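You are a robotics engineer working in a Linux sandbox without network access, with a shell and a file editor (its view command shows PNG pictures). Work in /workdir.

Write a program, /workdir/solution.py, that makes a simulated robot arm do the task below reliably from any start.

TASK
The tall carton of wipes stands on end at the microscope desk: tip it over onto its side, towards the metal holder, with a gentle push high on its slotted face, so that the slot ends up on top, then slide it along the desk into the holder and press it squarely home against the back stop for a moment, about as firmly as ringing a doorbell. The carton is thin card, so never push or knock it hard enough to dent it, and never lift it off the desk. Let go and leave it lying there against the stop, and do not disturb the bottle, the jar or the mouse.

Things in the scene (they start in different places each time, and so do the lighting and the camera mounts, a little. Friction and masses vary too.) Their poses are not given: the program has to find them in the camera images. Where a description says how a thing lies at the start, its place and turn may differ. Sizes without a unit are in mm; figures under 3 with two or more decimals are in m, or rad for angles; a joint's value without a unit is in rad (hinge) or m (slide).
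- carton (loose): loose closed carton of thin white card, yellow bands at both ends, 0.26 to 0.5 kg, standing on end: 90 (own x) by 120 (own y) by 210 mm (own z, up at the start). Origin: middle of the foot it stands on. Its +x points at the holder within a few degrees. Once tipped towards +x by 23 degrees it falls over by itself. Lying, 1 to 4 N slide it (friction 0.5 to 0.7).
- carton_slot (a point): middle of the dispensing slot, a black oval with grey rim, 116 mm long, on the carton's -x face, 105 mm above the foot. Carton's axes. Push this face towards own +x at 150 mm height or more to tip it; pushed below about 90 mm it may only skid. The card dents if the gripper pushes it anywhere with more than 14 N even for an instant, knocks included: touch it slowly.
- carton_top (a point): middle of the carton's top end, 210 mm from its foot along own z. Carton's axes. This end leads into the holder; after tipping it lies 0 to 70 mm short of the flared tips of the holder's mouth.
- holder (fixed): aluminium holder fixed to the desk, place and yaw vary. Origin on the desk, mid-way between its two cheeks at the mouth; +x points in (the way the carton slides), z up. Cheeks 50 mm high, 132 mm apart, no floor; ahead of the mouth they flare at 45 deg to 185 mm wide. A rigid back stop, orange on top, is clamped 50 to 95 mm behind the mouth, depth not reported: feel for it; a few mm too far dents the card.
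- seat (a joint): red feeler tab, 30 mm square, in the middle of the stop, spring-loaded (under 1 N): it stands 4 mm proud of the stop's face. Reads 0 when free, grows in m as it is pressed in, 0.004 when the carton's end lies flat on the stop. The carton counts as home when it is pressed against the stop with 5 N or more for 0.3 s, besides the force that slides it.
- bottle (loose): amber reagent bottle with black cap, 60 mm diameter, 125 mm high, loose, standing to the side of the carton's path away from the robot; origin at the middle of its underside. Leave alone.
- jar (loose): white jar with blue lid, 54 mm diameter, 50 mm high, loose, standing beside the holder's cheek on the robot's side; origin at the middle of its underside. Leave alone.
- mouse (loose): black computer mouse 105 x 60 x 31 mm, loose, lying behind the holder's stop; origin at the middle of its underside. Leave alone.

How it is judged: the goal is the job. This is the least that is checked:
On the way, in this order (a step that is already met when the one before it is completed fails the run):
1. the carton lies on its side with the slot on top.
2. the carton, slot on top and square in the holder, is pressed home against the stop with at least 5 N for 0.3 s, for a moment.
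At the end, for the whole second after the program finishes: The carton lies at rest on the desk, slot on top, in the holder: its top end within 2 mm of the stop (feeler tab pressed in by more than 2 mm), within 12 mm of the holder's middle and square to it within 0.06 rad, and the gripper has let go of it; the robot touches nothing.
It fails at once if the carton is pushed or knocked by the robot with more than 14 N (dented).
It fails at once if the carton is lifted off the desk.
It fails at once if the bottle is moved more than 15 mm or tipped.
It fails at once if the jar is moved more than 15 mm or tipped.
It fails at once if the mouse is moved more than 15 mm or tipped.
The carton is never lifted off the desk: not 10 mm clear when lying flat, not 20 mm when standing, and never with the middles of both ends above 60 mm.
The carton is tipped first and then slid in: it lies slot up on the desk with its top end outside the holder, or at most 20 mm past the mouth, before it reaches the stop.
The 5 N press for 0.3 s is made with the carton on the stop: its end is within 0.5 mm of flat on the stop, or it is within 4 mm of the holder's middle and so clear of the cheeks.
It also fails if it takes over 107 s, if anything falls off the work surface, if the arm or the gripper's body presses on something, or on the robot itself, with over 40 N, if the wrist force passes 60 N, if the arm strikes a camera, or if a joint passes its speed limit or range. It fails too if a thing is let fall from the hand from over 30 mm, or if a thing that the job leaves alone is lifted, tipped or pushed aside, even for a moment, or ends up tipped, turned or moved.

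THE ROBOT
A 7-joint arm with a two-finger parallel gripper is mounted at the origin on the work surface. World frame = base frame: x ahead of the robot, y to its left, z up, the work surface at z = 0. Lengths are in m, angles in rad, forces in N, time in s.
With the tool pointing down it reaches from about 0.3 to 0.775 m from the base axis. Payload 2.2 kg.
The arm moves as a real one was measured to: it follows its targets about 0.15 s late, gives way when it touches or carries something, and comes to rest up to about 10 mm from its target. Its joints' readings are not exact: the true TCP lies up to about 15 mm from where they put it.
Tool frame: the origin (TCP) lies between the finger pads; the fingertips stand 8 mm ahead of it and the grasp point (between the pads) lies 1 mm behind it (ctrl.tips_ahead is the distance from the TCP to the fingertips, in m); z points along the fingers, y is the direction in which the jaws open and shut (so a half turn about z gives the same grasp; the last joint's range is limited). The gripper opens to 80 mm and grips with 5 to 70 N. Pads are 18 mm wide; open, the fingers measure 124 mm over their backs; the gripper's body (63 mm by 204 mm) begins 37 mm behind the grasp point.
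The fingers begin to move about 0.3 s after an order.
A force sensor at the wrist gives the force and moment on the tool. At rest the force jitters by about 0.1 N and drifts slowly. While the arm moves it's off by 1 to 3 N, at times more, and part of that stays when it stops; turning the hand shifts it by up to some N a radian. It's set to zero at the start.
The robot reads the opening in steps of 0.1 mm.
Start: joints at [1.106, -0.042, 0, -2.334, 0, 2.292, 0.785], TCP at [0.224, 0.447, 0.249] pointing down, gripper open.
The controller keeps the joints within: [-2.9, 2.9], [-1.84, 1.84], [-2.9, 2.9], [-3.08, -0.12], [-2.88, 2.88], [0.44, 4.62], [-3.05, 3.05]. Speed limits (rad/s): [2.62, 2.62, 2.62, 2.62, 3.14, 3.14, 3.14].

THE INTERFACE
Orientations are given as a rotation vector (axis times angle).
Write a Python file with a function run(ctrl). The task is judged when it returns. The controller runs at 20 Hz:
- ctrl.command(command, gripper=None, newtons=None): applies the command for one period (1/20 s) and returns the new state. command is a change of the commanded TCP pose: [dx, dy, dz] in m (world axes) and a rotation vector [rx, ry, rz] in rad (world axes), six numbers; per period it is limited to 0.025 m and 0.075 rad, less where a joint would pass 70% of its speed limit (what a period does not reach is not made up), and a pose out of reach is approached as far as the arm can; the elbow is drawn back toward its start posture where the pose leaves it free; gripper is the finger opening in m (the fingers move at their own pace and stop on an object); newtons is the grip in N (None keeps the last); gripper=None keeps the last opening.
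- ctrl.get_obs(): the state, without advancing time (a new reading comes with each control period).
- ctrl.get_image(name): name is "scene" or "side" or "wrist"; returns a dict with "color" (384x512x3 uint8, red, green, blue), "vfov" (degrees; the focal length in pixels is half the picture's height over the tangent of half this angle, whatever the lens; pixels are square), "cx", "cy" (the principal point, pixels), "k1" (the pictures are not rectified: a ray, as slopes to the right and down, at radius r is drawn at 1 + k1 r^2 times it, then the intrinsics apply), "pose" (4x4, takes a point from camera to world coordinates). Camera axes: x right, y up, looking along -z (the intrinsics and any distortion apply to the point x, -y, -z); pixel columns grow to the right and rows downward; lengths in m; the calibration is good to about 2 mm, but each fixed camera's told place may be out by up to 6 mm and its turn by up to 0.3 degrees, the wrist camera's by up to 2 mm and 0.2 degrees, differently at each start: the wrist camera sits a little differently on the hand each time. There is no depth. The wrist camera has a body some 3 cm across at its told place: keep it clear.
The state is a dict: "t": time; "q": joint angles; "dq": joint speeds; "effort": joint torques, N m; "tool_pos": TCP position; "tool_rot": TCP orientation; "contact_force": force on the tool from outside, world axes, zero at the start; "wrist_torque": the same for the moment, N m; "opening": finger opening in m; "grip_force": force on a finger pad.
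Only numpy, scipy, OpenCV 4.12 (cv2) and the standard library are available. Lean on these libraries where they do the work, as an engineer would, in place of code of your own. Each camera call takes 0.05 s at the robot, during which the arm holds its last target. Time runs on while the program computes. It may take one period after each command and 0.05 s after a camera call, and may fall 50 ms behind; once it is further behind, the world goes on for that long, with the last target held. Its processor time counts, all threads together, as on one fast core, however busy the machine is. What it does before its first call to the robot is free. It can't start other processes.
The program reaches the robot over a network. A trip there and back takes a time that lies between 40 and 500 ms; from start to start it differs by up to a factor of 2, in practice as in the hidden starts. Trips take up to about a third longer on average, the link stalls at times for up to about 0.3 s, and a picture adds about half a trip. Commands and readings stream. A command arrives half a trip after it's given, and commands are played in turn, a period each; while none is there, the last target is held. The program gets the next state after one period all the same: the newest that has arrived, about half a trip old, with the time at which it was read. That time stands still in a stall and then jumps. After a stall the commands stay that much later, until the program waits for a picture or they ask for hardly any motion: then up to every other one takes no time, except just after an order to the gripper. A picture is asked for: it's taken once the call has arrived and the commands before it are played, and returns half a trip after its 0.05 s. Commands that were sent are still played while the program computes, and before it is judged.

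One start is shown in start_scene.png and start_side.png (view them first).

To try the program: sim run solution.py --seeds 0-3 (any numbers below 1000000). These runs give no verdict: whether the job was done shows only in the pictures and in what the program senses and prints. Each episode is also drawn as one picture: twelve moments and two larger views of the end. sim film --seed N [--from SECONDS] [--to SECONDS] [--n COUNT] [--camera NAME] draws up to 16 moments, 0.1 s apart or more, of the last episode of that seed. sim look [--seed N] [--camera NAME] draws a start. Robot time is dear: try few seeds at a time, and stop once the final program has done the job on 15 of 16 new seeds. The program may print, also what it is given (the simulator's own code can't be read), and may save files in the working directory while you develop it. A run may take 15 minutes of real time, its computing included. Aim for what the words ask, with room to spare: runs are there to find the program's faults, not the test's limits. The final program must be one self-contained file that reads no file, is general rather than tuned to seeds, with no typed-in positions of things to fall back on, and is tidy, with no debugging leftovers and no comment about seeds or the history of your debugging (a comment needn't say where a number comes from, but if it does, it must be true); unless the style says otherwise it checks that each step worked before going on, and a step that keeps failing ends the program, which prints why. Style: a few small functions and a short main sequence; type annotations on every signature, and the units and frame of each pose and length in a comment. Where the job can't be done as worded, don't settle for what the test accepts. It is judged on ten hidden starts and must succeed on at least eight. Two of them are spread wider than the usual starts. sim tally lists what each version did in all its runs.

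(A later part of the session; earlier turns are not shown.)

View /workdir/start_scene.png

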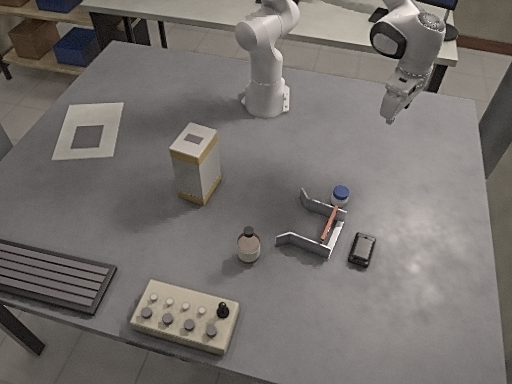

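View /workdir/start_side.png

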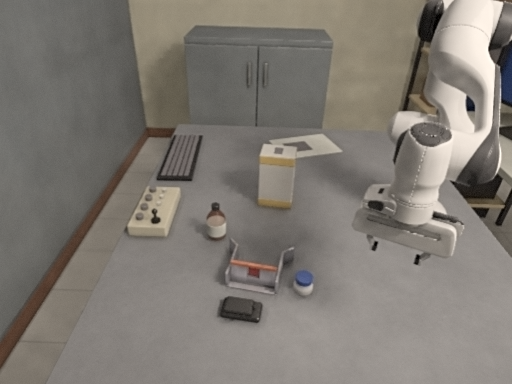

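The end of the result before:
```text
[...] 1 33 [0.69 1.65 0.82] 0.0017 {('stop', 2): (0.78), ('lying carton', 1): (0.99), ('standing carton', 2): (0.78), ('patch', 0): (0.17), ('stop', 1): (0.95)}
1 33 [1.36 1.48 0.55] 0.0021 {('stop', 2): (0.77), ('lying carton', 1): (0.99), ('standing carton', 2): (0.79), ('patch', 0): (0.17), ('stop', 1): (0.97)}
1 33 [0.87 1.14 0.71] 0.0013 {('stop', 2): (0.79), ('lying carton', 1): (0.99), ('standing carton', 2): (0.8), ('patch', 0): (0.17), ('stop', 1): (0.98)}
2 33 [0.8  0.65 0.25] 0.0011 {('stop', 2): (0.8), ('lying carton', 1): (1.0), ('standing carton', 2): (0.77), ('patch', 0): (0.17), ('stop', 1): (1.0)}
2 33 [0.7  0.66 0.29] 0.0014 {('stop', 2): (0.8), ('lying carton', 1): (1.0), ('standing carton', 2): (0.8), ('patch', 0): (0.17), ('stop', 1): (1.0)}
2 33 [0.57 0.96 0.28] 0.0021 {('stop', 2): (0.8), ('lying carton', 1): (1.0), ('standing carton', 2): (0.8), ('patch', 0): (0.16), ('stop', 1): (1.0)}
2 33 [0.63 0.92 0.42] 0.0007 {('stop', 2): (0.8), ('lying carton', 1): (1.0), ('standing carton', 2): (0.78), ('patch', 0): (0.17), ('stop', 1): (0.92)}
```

```bash
cd /workdir; sed -n '1,45p;225,500p' solution.py; awk 'length>110' solution.py | wc -l
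```

```text
"""Tip the carton of wipes onto its side, slide it into the holder and press it home.

Units are m, rad, N and s. A pose is a 4x4 matrix that takes a point from the named
frame to the world (robot base) frame, unless a comment says otherwise. All object
frames have z up and x along the way the carton travels:
  standing carton: origin in the middle of its foot
  lying carton:    origin on the desk under the middle of its foot, the end that is pushed
  stop:            origin on the desk under the middle of the stop's face
"""
from dataclasses import dataclass
from itertools import product
from typing import Any, Callable

import cv2
import numpy as np
from scipy import ndimage, optimize
from scipy.spatial.transform import Rotation

Array = np.ndarray
View = dict[str, Any]  # a picture with its calibration, as ctrl.get_image returns it
Path = Callable[[float], Array]  # the TCP pose for each gap (m) between carton and stop

PERIOD = 0.05  # s
UP = np.array([0.0, 0.0, 1.0])
DEPTH, WIDTH, LENGTH = 0.090, 0.120, 0.210  # m, the carton along its own x, y and z
BANDS = ((0.002, 0.032), (0.178, 0.208))  # m from the foot, the yellow bands
TRAVEL_HEIGHT = 0.28  # m, TCP above the desk: clears the standing carton
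SWING_RADIUS = 0.66  # m, TCP from the base axis halfway through a long move
TIP_HEIGHT, SLIDE_HEIGHT = 0.178, 0.046  # m, TCP above the desk for the two pushes
NOSE = 0.013  # m, from the TCP forward to where the slanted fingertips touch
STANDOFF = 0.035  # m, from the fingertips to the carton before a push
TIP_OPENING, SLIDE_OPENING = 0.01, 0.08  # m between the fingers
SLIDE_SPEED, CREEP_SPEED, PRESS_SPEED = 0.010, 0.0055, 0.0035  # m/s
MAX_SIDESLIP = 0.45  # m sideways per m forward at which the carton stays on both fingertips
MAX_CURVATURE = 1.0  # rad of turn per m forward, likewise
IN_MOUTH = 0.045  # m short of the stop: between the cheeks, however the stop is set
SERVO_GAINS = np.array([0, 1.4, 0.4, 1.4, 1.4, 1.4])  # 1/s, along and about the stop's x, y and z
YIELDS = np.array([0.0012, 0.001, 0.002])  # m/s per N of force error, along the stop's x, y and z
BEAR_DOWN = 0.4  # N, keeps the carton's foot on the desk
FRICTION = 0.6  # carton on desk
MAX_DRAG = 3.5  # N, slides the heaviest carton on the roughest desk
PRESS_FORCE = 7.3  # N on the stop, on top of the force that slides the carton
JAM_FORCE, MAX_FORCE = 8.0, 11.5  # N in all, on the way and at the stop; the card dents at 14
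TIME_LIMIT = 107.0  # s
STROKE_TIME = 28.0  # s that a push of the lying carton takes, besides sliding it
        low, high, middle = (sample(yellow, project(view, skin + height * UP))
                             for height in (*np.mean(BANDS, axis=1), LENGTH / 2))
        banded.append(np.minimum(low, high) - np.maximum(middle, 0))
        orange.append(sample(tint_map(view, STOP), project(view, grid + STOP.blocks[0, 1, 2] * UP)))
    foot, bar = best_patch(banded, grid).mean(0), best_patch(orange, grid)
    inward = np.linalg.svd(bar - bar.mean(0), full_matrices=False)[2][1]
    inward *= np.sign(inward @ (bar.mean(0) - foot))
    yaw = np.arctan2(inward[1], inward[0])
    return (fit(views, STANDING, frame(foot, yaw), ON_DESK, 0.035),
            fit(views, STOP, frame(bar.mean(0), yaw), ON_DESK, 0.015))


def slot_on_top(view: View, carton: Array) -> bool:
    """Whether the lying carton's upper face is darker in the middle than along its sides."""
    grey = cv2.cvtColor(view["color"], cv2.COLOR_RGB2GRAY)
    face = np.mgrid[0.06:0.15:10j, -0.05:0.05:51j, DEPTH:DEPTH:1j].reshape(3, -1).T  # m, carton frame
    shade = sample(grey, project(view, apply(carton, face)))
    at_side = np.abs(face[:, 1]) > 0.04
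    return np.percentile(shade[~at_side], 10) < 0.9 * np.median(shade[at_side])


# ---------------------------------------------------------------- arm

class Arm:
    """The controller, with its latest state and the TCP pose it was last told to take."""

    def __init__(self, ctrl: Any) -> None:
        self.ctrl = ctrl
        self.state = ctrl.get_obs()
        self.target = self.pose

    @property
    def pose(self) -> Array:
        """The measured TCP pose."""
        return shifted(np.eye(4), np.r_[self.state["tool_pos"], self.state["tool_rot"]])

    def step(self, change: Array, opening: float | None = None) -> Array:
        """Change the target (m and rad, world axes) for one period; returns the force (N, world)."""
        self.state = self.ctrl.command(change, gripper=opening)
        self.target = shifted(self.target, change)
        return self.state["contact_force"]

    def rest(self, seconds: float) -> Array:
        """Hold the target; returns the median force (N, world axes) meanwhile."""
        return np.median([self.step(np.zeros(6)) for _ in range(round(seconds / PERIOD))], axis=0)

    def move(self, goal: Array, speed: float = 0.18, opening: float | None = None) -> None:
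        """Send the TCP smoothly along a line to a pose, at a mean speed (m/s)."""
        change = change_between(self.target, goal)
        seconds = max(np.linalg.norm(change[:3]) / speed, np.linalg.norm(change[3:]) / 0.4, 0.5)
        for share in np.diff(-np.cos(np.linspace(0, np.pi, round(seconds / PERIOD))) / 2):
            self.step(share * change, opening)
            opening = None

    def swing(self, goal: Array, opening: float | None = None) -> None:
        """Travel to a distant pose, keeping well out from the base, near which the elbow flips."""
        via = shifted(self.target, change_between(self.target, goal) / 2)
        via[:3, 3] = *(SWING_RADIUS * via[:2, 3] / np.linalg.norm(via[:2, 3])), TRAVEL_HEIGHT
        self.move(via, opening=opening)
        self.move(goal)
        self.settle()

    def wait_until_still(self) -> None:
        """Hold the target until fresh readings show the TCP at rest, for 3 s at most."""
        for _ in range(15):
            before = self.state
            self.rest(0.2)
            moved = np.linalg.norm(self.state["tool_pos"] - before["tool_pos"])
            if moved < 0.0005 and self.state["t"] > before["t"] + 0.1:
                return

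    def settle(self) -> None:
        """Come to rest at the target, making up any motion that the controller's limits dropped."""
        goal = self.target
        for tolerance in (0.01, 0.015, 0.02):  # m; five times as much in rad
            self.wait_until_still()
            error = change_between(self.pose, goal)
            if np.linalg.norm(error[:3]) < tolerance and np.linalg.norm(error[3:]) < 5 * tolerance:
                return
            self.target = self.pose
            self.move(goal, speed=0.05)
        raise Failure("the arm does not reach its target")


class Pusher:
    """Pushes towards the stop. Made while the hand is at rest and touches nothing."""

    def __init__(self, arm: Arm, stop: Array) -> None:
        self.arm, self.stop = arm, stop
        self.free = arm.rest(0.4)  # N, world axes: the force reading out of contact
        self.force = np.zeros(3)  # N, stop axes: on the carton, smoothed

    def gap(self) -> float:
        """Distance (m) that a carton at the fingertips has left to the stop."""
        return (self.stop[:3, 3] - self.arm.state["tool_pos"]) @ self.stop[:3, 0] - NOSE - LENGTH

    def thrust(self) -> float:
        """Forward force (N), less the desk friction that bearing down on the carton adds."""
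        return self.force[0] + FRICTION * self.force[2]

    def step(self, path: Path, speed: float) -> None:
        """Advance for one period at speed (m/s).

        The joints stick, so the measured error off the path is fed back. The fingertips
        cling to the card, so the hand also gives way to forces across the push.
        """
        axes, wanted = np.kron(np.eye(2), self.stop[:3, :3]), path(self.gap())
        rate = change_between(wanted, path(self.gap() - speed * PERIOD)) @ axes / PERIOD
        rate += SERVO_GAINS * (change_between(self.arm.pose, wanted) @ axes)
        rate[:3] -= YIELDS * (self.force + BEAR_DOWN * UP)
        rate[0] = speed
        reading = self.free - self.arm.step(axes @ rate * PERIOD)
        self.force += 0.5 * (reading @ self.stop[:3, :3] - self.force)

    def follow(self, path: Path, until: float, speed: float) -> list[float]:
        """Advance at speed (m/s) until the gap is down to until (m); returns the thrusts (N)."""
        thrusts = []
        for _ in range(int((max(self.gap() - until, 0) + 0.03) / speed / PERIOD)):
            self.step(path, speed)
            thrusts.append(self.thrust())
            if np.linalg.norm(self.force) > JAM_FORCE:
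                break
            if self.gap() <= until:
                return thrusts
        raise Failure(f"the carton jams {1000 * self.gap():.0f} mm short of the stop")


# ---------------------------------------------------------------- steps

def look(arm: Arm, carton: Array, stop: Array) -> tuple[Array, Array]:
    """Poses of the lying carton and the stop from one wrist picture, given rough ones.

    The camera goes straight above the leading end, so that the carton cannot hide the stop.
    """
    gap = offset_from_home(carton, stop)[0]
    tilt = np.radians(8) + 1.1 * gap  # rad, aims the camera between the foot and the stop
    arm.move(hand_pose(carton, [LENGTH - 0.045, 0, 0.35], tilt), opening=SLIDE_OPENING)
    arm.settle()
    view = arm.ctrl.get_image("wrist")
    seen = fit([view], LYING, carton, FROM_WRIST, 0.05)
    if not slot_on_top(view, seen):
        raise Failure("the carton's slot is not on top")
    on_same_desk = seen @ np.linalg.inv(carton) @ stop
    return seen, fit([view], STOP, on_same_desk, ON_DESK, 0.025)


def tip_over(arm: Arm) -> tuple[Array, Array]:
    """Find the standing carton and topple it; returns its lying pose and the stop's."""
    carton, stop = survey([arm.ctrl.get_image(name) for name in ("scene", "side")])
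    pivot = carton @ frame([DEPTH / 2, 0, 0])  # the edge it tips over

    def hand(x: float, z: float) -> Array:
        return hand_pose(pivot, [x - NOSE, 0, z], np.radians(22), np.radians(20))

    arm.swing(hand(-DEPTH - STANDOFF, TRAVEL_HEIGHT), opening=TIP_OPENING)
    arm.move(hand(-DEPTH - STANDOFF, TIP_HEIGHT), speed=0.1)
    arm.settle()
    free = arm.rest(0.3)
    approach = [(x, TIP_HEIGHT) for x in np.arange(-DEPTH - STANDOFF, -DEPTH, 0.001)]
    arc = [(TIP_HEIGHT * np.sin(a) - DEPTH * np.cos(a), TIP_HEIGHT * np.cos(a) + DEPTH * np.sin(a))
           for a in np.radians(np.linspace(0, 33, 100))]
    for x, z in approach + arc:
        if np.linalg.norm(arm.step(change_between(arm.target, hand(x, z))) - free) > JAM_FORCE:
            arm.move(hand(x - STANDOFF, z))
            raise Failure("the carton resists being tipped")
    arm.rest(0.5)
    return look(arm, pivot, stop)


def slide_hand(carton: Array, x: float, y: float = 0.0, z: float = SLIDE_HEIGHT) -> Array:
    """TCP pose that puts the fingertips at x, y and z (m) in the lying carton's frame."""
    return hand_pose(carton, [x - NOSE, y, z], np.radians(36), np.radians(12))


def get_behind(arm: Arm, carton: Array, stop: Array) -> tuple[Pusher, Array]:
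    """Come down behind the lying carton; returns a pusher and the carton's pose from there."""
    arm.move(slide_hand(carton, -STANDOFF, z=0.11))
    arm.settle()
    # The joint readings err differently down here: measure the carton again, and move the stop with it.
    near = fit([arm.ctrl.get_image("wrist")], LYING, carton, FROM_WRIST, 0.02)
    arm.move(slide_hand(near, -STANDOFF), speed=0.06)
    arm.settle()
    return Pusher(arm, near @ np.linalg.inv(carton) @ stop), near


def centre(pusher: Pusher, carton: Array) -> Path:
    """Meet the carton's foot with both fingertips and steer its leading end onto the holder's axis.

    The card binds on the flares, so this is done in as short a distance as it can be.
    Returns the path, which goes on to the stop.
    """
    start, sideways, yaw = offset_from_home(carton, pusher.stop)
    outside = np.clip(sideways / 2, -0.007, 0.007)  # m, leverage for the fingertip that steers
    for until, speed in ((start + 0.006, SLIDE_SPEED), (start, CREEP_SPEED)):
        pusher.follow(lambda gap: slide_hand(carton, start - gap, outside), until, speed)
    landed = apply(np.linalg.inv(carton), pusher.arm.state["tool_pos"])[1]  # m, hand's y on the foot

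    # Travel (m) over which each error is taken out. A yaw towards the axis is kept while it helps.
    centring = max(abs(sideways) / MAX_SIDESLIP, 0.015)
    helping = centring - 0.015 if yaw * sideways < 0 else 0.0
    squaring = max(abs(yaw) / MAX_CURVATURE, 0.015)

    def path(gap: float) -> Array:
        end = frame([-gap, np.interp(start - gap, [0, centring], [sideways, 0]), 0],
                    np.interp(start - gap, [helping, helping + squaring], [yaw, 0]))
        return slide_hand(pusher.stop @ end, -LENGTH, landed)

    pusher.follow(path, max(start - centring, 0.025), CREEP_SPEED)
    return path


def press(pusher: Pusher, path: Path) -> None:
    """Feel for the stop, slowing as the force builds, and keep the carton pressed on it for 1 s."""
    drag = MAX_DRAG
    if pusher.gap() > 0.018:  # there is room to measure the force that slides the carton
        drag = float(np.median(pusher.follow(path, 0.008, CREEP_SPEED)[-50:]))
    held, firm = pusher.arm.pose, 0
    for _ in range(round(15 / PERIOD)):
        on_stop, total = pusher.thrust() - drag, np.linalg.norm(pusher.force)
        to_go = min(PRESS_FORCE - on_stop, MAX_FORCE - total)  # N
        firm = firm + 1 if to_go < 0.8 and on_stop > PRESS_FORCE - 1.5 else 0
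        if firm * PERIOD >= 1.0:
            print(f"pressed with {on_stop:.1f} N on top of {drag:.1f} N of drag")
            return
        if total > MAX_FORCE + 1 or pusher.gap() < -0.015:
            break
        pusher.step(lambda gap: held, min(YIELDS[0] * to_go, PRESS_SPEED))
    raise Failure("no steady press against the stop")


def stroke(arm: Arm, carton: Array, stop: Array) -> tuple[Array, Array, bool]:
    """Push the carton into the mouth or, if it is there, press it home; let go and look.

    Returns the new poses of the carton and the stop, and whether the press was made.
    """
    in_mouth = offset_from_home(carton, stop)[0] < IN_MOUTH + 0.015
    pusher, carton = get_behind(arm, carton, stop)
    pressed = False
    try:
        path = centre(pusher, carton)
        if in_mouth:
            press(pusher, path)
            pressed = True
        else:
            pusher.follow(path, IN_MOUTH, SLIDE_SPEED)
    except Failure as failure:
        print(failure)
    carton = pusher.stop @ frame([-LENGTH - pusher.gap(), 0, 0])
    arm.move(shifted(arm.target, np.r_[-0.04 * stop[:3, 0], 0, 0, 0]), speed=0.025)
    arm.move(shifted(arm.target, np.r_[0.12 * UP, 0, 0, 0]))
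    return *look(arm, carton, pusher.stop), pressed


def lay_down(arm: Arm) -> tuple[Array, Array]:
    """Tip the carton over, with one more try if that fails; returns its pose and the stop's."""
    clear = arm.target  # where the arm hides nothing from the fixed cameras
    try:
        return tip_over(arm)
    except Failure as failure:
        print(f"{failure}; trying again")
    arm.move(shifted(arm.target, np.r_[max(TRAVEL_HEIGHT - arm.target[2, 3], 0) * UP, 0, 0, 0]))
    arm.swing(clear)
    return tip_over(arm)


def run(ctrl: Any) -> None:
    """Tip the carton, then push it until it has been pressed home and is seen to lie there."""
    arm = Arm(ctrl)
    try:
        carton, stop = lay_down(arm)
        gap = offset_from_home(carton, stop)[0]
        while arm.state["t"] + STROKE_TIME + gap / CREEP_SPEED < TIME_LIMIT:
            carton, stop, pressed = stroke(arm, carton, stop)
            gap, sideways, yaw = offset_from_home(carton, stop)
            print(f"carton {1000 * gap:.1f} mm from the stop, {1000 * sideways:.1f} mm off centre, "
                  f"{yaw:.3f} rad askew")
0
```

```bash
cd /workdir; sed -i 's/^STROKE_TIME = 28.0/STROKE_TIME = 25.0/' solution.py; sim run solution.py --seeds 100-107
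```

```text
seed 100: ran (76.44 s, 0.05 s of it while the program computed)
  peaks (forces smoothed over 0.04 s; joint_speed as a share of its limit): {'wrist_N': 11.22, 'joint_speed': 0.61}
  printed:
    carton 44.3 mm from the stop, 1.2 mm off centre, -0.000 rad askew
    pressed with 7.3 N on top of 2.8 N of drag
    carton 1.3 mm from the stop, 0.2 mm off centre, 0.001 rad askew
    the carton is home
seed 101: ran (75.48 s, 0.07 s of it while the program computed)
  peaks (forces smoothed over 0.04 s; joint_speed as a share of its limit): {'wrist_N': 10.0, 'joint_speed': 0.46}
  printed:
    carton 42.2 mm from the stop, 0.3 mm off centre, 0.002 rad askew
    pressed with 8.0 N on top of 1.8 N of drag
    carton 1.3 mm from the stop, 0.6 mm off centre, -0.003 rad askew
    the carton is home
seed 102: ran (78.63 s, 0.07 s of it while the program computed)
  peaks (forces smoothed over 0.04 s; joint_speed as a share of its limit): {'wrist_N': 9.5, 'joint_speed': 0.45}
  printed:
    carton 41.6 mm from the stop, 1.3 mm off centre, -0.004 rad askew
    pressed with 7.8 N on top of 1.8 N of drag
    carton 1.6 mm from the stop, -0.6 mm off centre, -0.007 rad askew
    the carton is home
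seed 103: ran (78.31 s, 0.07 s of it while the program computed)
  peaks (forces smoothed over 0.04 s; joint_speed as a share of its limit): {'wrist_N': 8.64, 'joint_speed': 0.34}
  printed:
    carton 45.6 mm from the stop, -0.6 mm off centre, -0.010 rad askew
    pressed with 6.9 N on top of 1.7 N of drag
    carton 1.3 mm from the stop, -0.6 mm off centre, -0.001 rad askew
    the carton is home
seed 104: ran (71.12 s, 0.07 s of it while the program computed)
  peaks (forces smoothed over 0.04 s; joint_speed as a share of its limit): {'wrist_N': 10.79, 'joint_speed': 0.65}
  printed:
    carton 44.5 mm from the stop, 1.0 mm off centre, 0.003 rad askew
    pressed with 7.3 N on top of 2.1 N of drag
    carton 1.1 mm from the stop, 0.2 mm off centre, -0.002 rad askew
    the carton is home
seed 105: ran (77.65 s, 0.07 s of it while the program computed)
  peaks (forces smoothed over 0.04 s; joint_speed as a share of its limit): {'wrist_N': 10.18, 'joint_speed': 0.42}
  printed:
    carton 42.8 mm from the stop, 1.8 mm off centre, 0.000 rad askew
    pressed with 7.1 N on top of 2.6 N of drag
    carton 1.2 mm from the stop, 1.3 mm off centre, 0.002 rad askew
    the carton is home
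seed 106: ran (79.46 s, 0.07 s of it while the program computed)
  peaks (forces smoothed over 0.04 s; joint_speed as a share of its limit): {'wrist_N': 9.16, 'joint_speed': 0.37}
  printed:
    carton 44.4 mm from the stop, 0.1 mm off centre, 0.000 rad askew
    pressed with 7.0 N on top of 2.0 N of drag
    carton 1.5 mm from the stop, 0.1 mm off centre, -0.001 rad askew
    the carton is home
seed 107: ran (77.61 s, 0.07 s of it while the program computed)
  peaks (forces smoothed over 0.04 s; joint_speed as a share of its limit): {'wrist_N': 9.96, 'joint_speed': 0.43}
  printed:
    carton 43.5 mm from the stop, 2.0 mm off centre, -0.000 rad askew
    pressed with 7.3 N on top of 3.0 N of drag
    carton 1.3 mm from the stop, 0.2 mm off centre, -0.002 rad askew
    the carton is home
seed 100 drawn, picture: /workdir/pics/film_51_100.png
seed 101 drawn, picture: /workdir/pics/film_51_101.png
seed 102 drawn, picture: /workdir/pics/film_51_102.png
seed 103 drawn, picture: /workdir/pics/film_51_103.png
seed 104 drawn, picture: /workdir/pics/film_51_104.png
seed 105 drawn, picture: /workdir/pics/film_51_105.png
seed 106 drawn, picture: /workdir/pics/film_51_106.png
seed 107 drawn, picture: /workdir/pics/film_51_107.png
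8 run
```

```bash
cd /workdir; sim run solution.py --seeds 108-115; sim tally
```

View /workdir/pics/film_51_102.png

```text
seed 108: ran (74.09 s, 0.07 s of it while the program computed)
  peaks (forces smoothed over 0.04 s; joint_speed as a share of its limit): {'wrist_N': 10.81, 'joint_speed': 0.52}
  printed:
    carton 44.8 mm from the stop, 0.6 mm off centre, 0.002 rad askew
    pressed with 7.9 N on top of 2.3 N of drag
    carton 1.2 mm from the stop, 0.0 mm off centre, 0.004 rad askew
    the carton is home
seed 109: ran (72.81 s, 0.06 s of it while the program computed)
  peaks (forces smoothed over 0.04 s; joint_speed as a share of its limit): {'wrist_N': 9.9, 'joint_speed': 0.58}
  printed:
    carton 43.9 mm from the stop, 1.1 mm off centre, 0.001 rad askew
    pressed with 7.0 N on top of 1.7 N of drag
    carton 1.3 mm from the stop, -0.5 mm off centre, 0.001 rad askew
    the carton is home
seed 110: ran (75.68 s, 0.09 s of it while the program computed)
  peaks (forces smoothed over 0.04 s; joint_speed as a share of its limit): {'wrist_N': 9.61, 'joint_speed': 0.53}
  printed:
    carton 43.3 mm from the stop, -0.8 mm off centre, -0.002 rad askew
    pressed with 7.3 N on top of 2.9 N of drag
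    carton 1.2 mm from the stop, 0.7 mm off centre, -0.005 rad askew
    the carton is home
seed 111: ran (78.28 s, 0.07 s of it while the program computed)
  peaks (forces smoothed over 0.04 s; joint_speed as a share of its limit): {'wrist_N': 10.28, 'joint_speed': 0.47}
  printed:
    carton 44.5 mm from the stop, 2.4 mm off centre, 0.005 rad askew
    pressed with 8.0 N on top of 2.3 N of drag
    carton 1.2 mm from the stop, 1.1 mm off centre, -0.000 rad askew
    the carton is home
seed 112: ran (72.99 s, 0.07 s of it while the program computed)
  peaks (forces smoothed over 0.04 s; joint_speed as a share of its limit): {'wrist_N': 10.2, 'joint_speed': 0.45}
  printed:
    carton 43.3 mm from the stop, 1.6 mm off centre, 0.001 rad askew
    pressed with 6.9 N on top of 2.0 N of drag
    carton 1.6 mm from the stop, 0.9 mm off centre, -0.000 rad askew
    the carton is home
seed 113: ran (73.28 s, 0.07 s of it while the program computed)
  peaks (forces smoothed over 0.04 s; joint_speed as a share of its limit): {'wrist_N': 9.22, 'joint_speed': 0.32}
  printed:
    carton 40.5 mm from the stop, 0.8 mm off centre, -0.003 rad askew
    pressed with 6.9 N on top of 2.1 N of drag
    carton 1.4 mm from the stop, 1.1 mm off centre, 0.000 rad askew
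    the carton is home
seed 114: ran (76.95 s, 0.08 s of it while the program computed)
  peaks (forces smoothed over 0.04 s; joint_speed as a share of its limit): {'wrist_N': 10.3, 'joint_speed': 0.35}
  printed:
    carton 45.0 mm from the stop, 0.3 mm off centre, -0.013 rad askew
    pressed with 6.8 N on top of 2.7 N of drag
    carton 1.2 mm from the stop, 0.6 mm off centre, -0.000 rad askew
    the carton is home
seed 115: ran (73.56 s, 0.07 s of it while the program computed)
  peaks (forces smoothed over 0.04 s; joint_speed as a share of its limit): {'wrist_N': 10.41, 'joint_speed': 0.43}
  printed:
    carton 41.6 mm from the stop, 0.6 mm off centre, -0.001 rad askew
    pressed with 7.2 N on top of 2.4 N of drag
    carton 1.3 mm from the stop, -0.4 mm off centre, 0.002 rad askew
    the carton is home
seed 108 drawn, picture: /workdir/pics/film_59_108.png
seed 109 drawn, picture: /workdir/pics/film_59_109.png
seed 110 drawn, picture: /workdir/pics/film_59_110.png
seed 111 drawn, picture: /workdir/pics/film_59_111.png
seed 112 drawn, picture: /workdir/pics/film_59_112.png
seed 113 drawn, picture: /workdir/pics/film_59_113.png
seed 114 drawn, picture: /workdir/pics/film_59_114.png
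seed 115 drawn, picture: /workdir/pics/film_59_115.png
8 run
version 1, grab.py: 2 runs, on seeds 0-1; peak wrist force 0 N, highest fall 0 mm, largest shift of a thing to be left alone 0 mm
version 2, ex1.py: 1 runs, on seeds 0; peak wrist force 8 N, highest fall 1 mm, largest shift of a thing to be left alone 0 mm
version 3, grab.py: 20 runs, on seeds 2-21; peak wrist force 0 N, highest fall 0 mm, largest shift of a thing to be left alone 0 mm
version 4, dev.py: 2 runs, on seeds 4-5; peak wrist force 13 N, highest fall 1 mm, largest shift of a thing to be left alone 0 mm
version 5, dev.py: 2 runs, on seeds 4-5; peak wrist force 10 N, highest fall 1 mm, largest shift of a thing to be left alone 0 mm
version 6, dev.py: 3 runs, on seeds 4,6-7; peak wrist force 11 N, highest fall 0 mm, largest shift of a thing to be left alone 0 mm
version 7, dev.py: 2 runs, on seeds 4-5; peak wrist force 11 N, highest fall 1 mm, largest shift of a thing to be left alone 0 mm
version 8, dev.py: 3 runs, on seeds 4-6; peak wrist force 11 N, highest fall 1 mm, largest shift of a thing to be left alone 0 mm
version 9, dev.py: 4 runs, on seeds 1,8,11-12; peak wrist force 11 N, highest fall 1 mm, largest shift of a thing to be left alone 0 mm
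version 10, dev.py: 4 runs, on seeds 3,7-8,13; peak wrist force 10 N, highest fall 2 mm, largest shift of a thing to be left alone 0 mm
version 11, solution.py as it stands: 16 runs, on seeds 100-115; peak wrist force 11 N, highest fall 1 mm, largest shift of a thing to be left alone 0 mm
```

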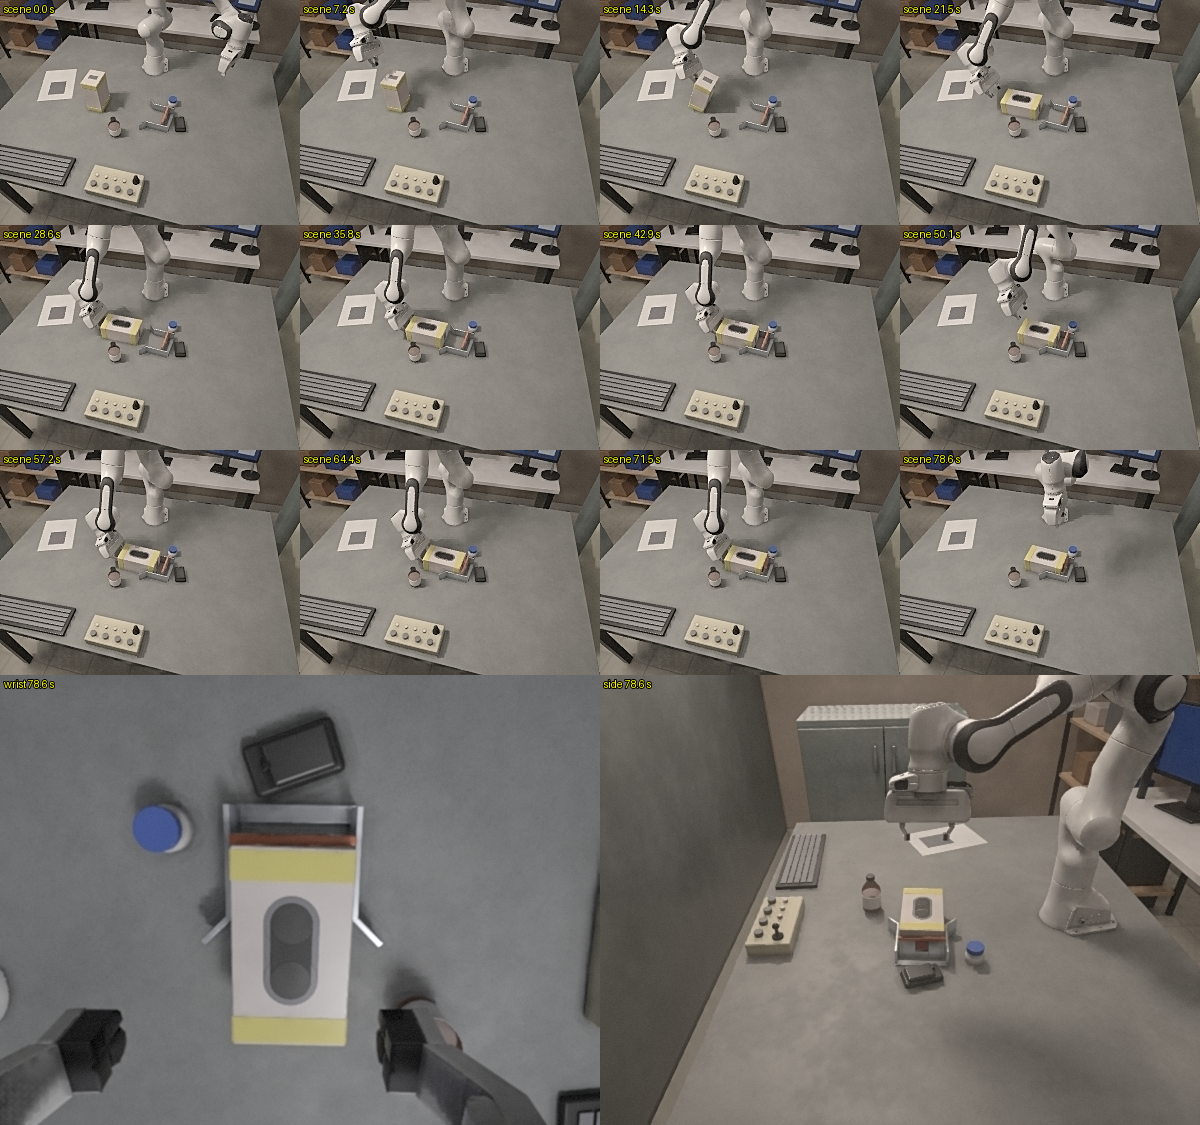

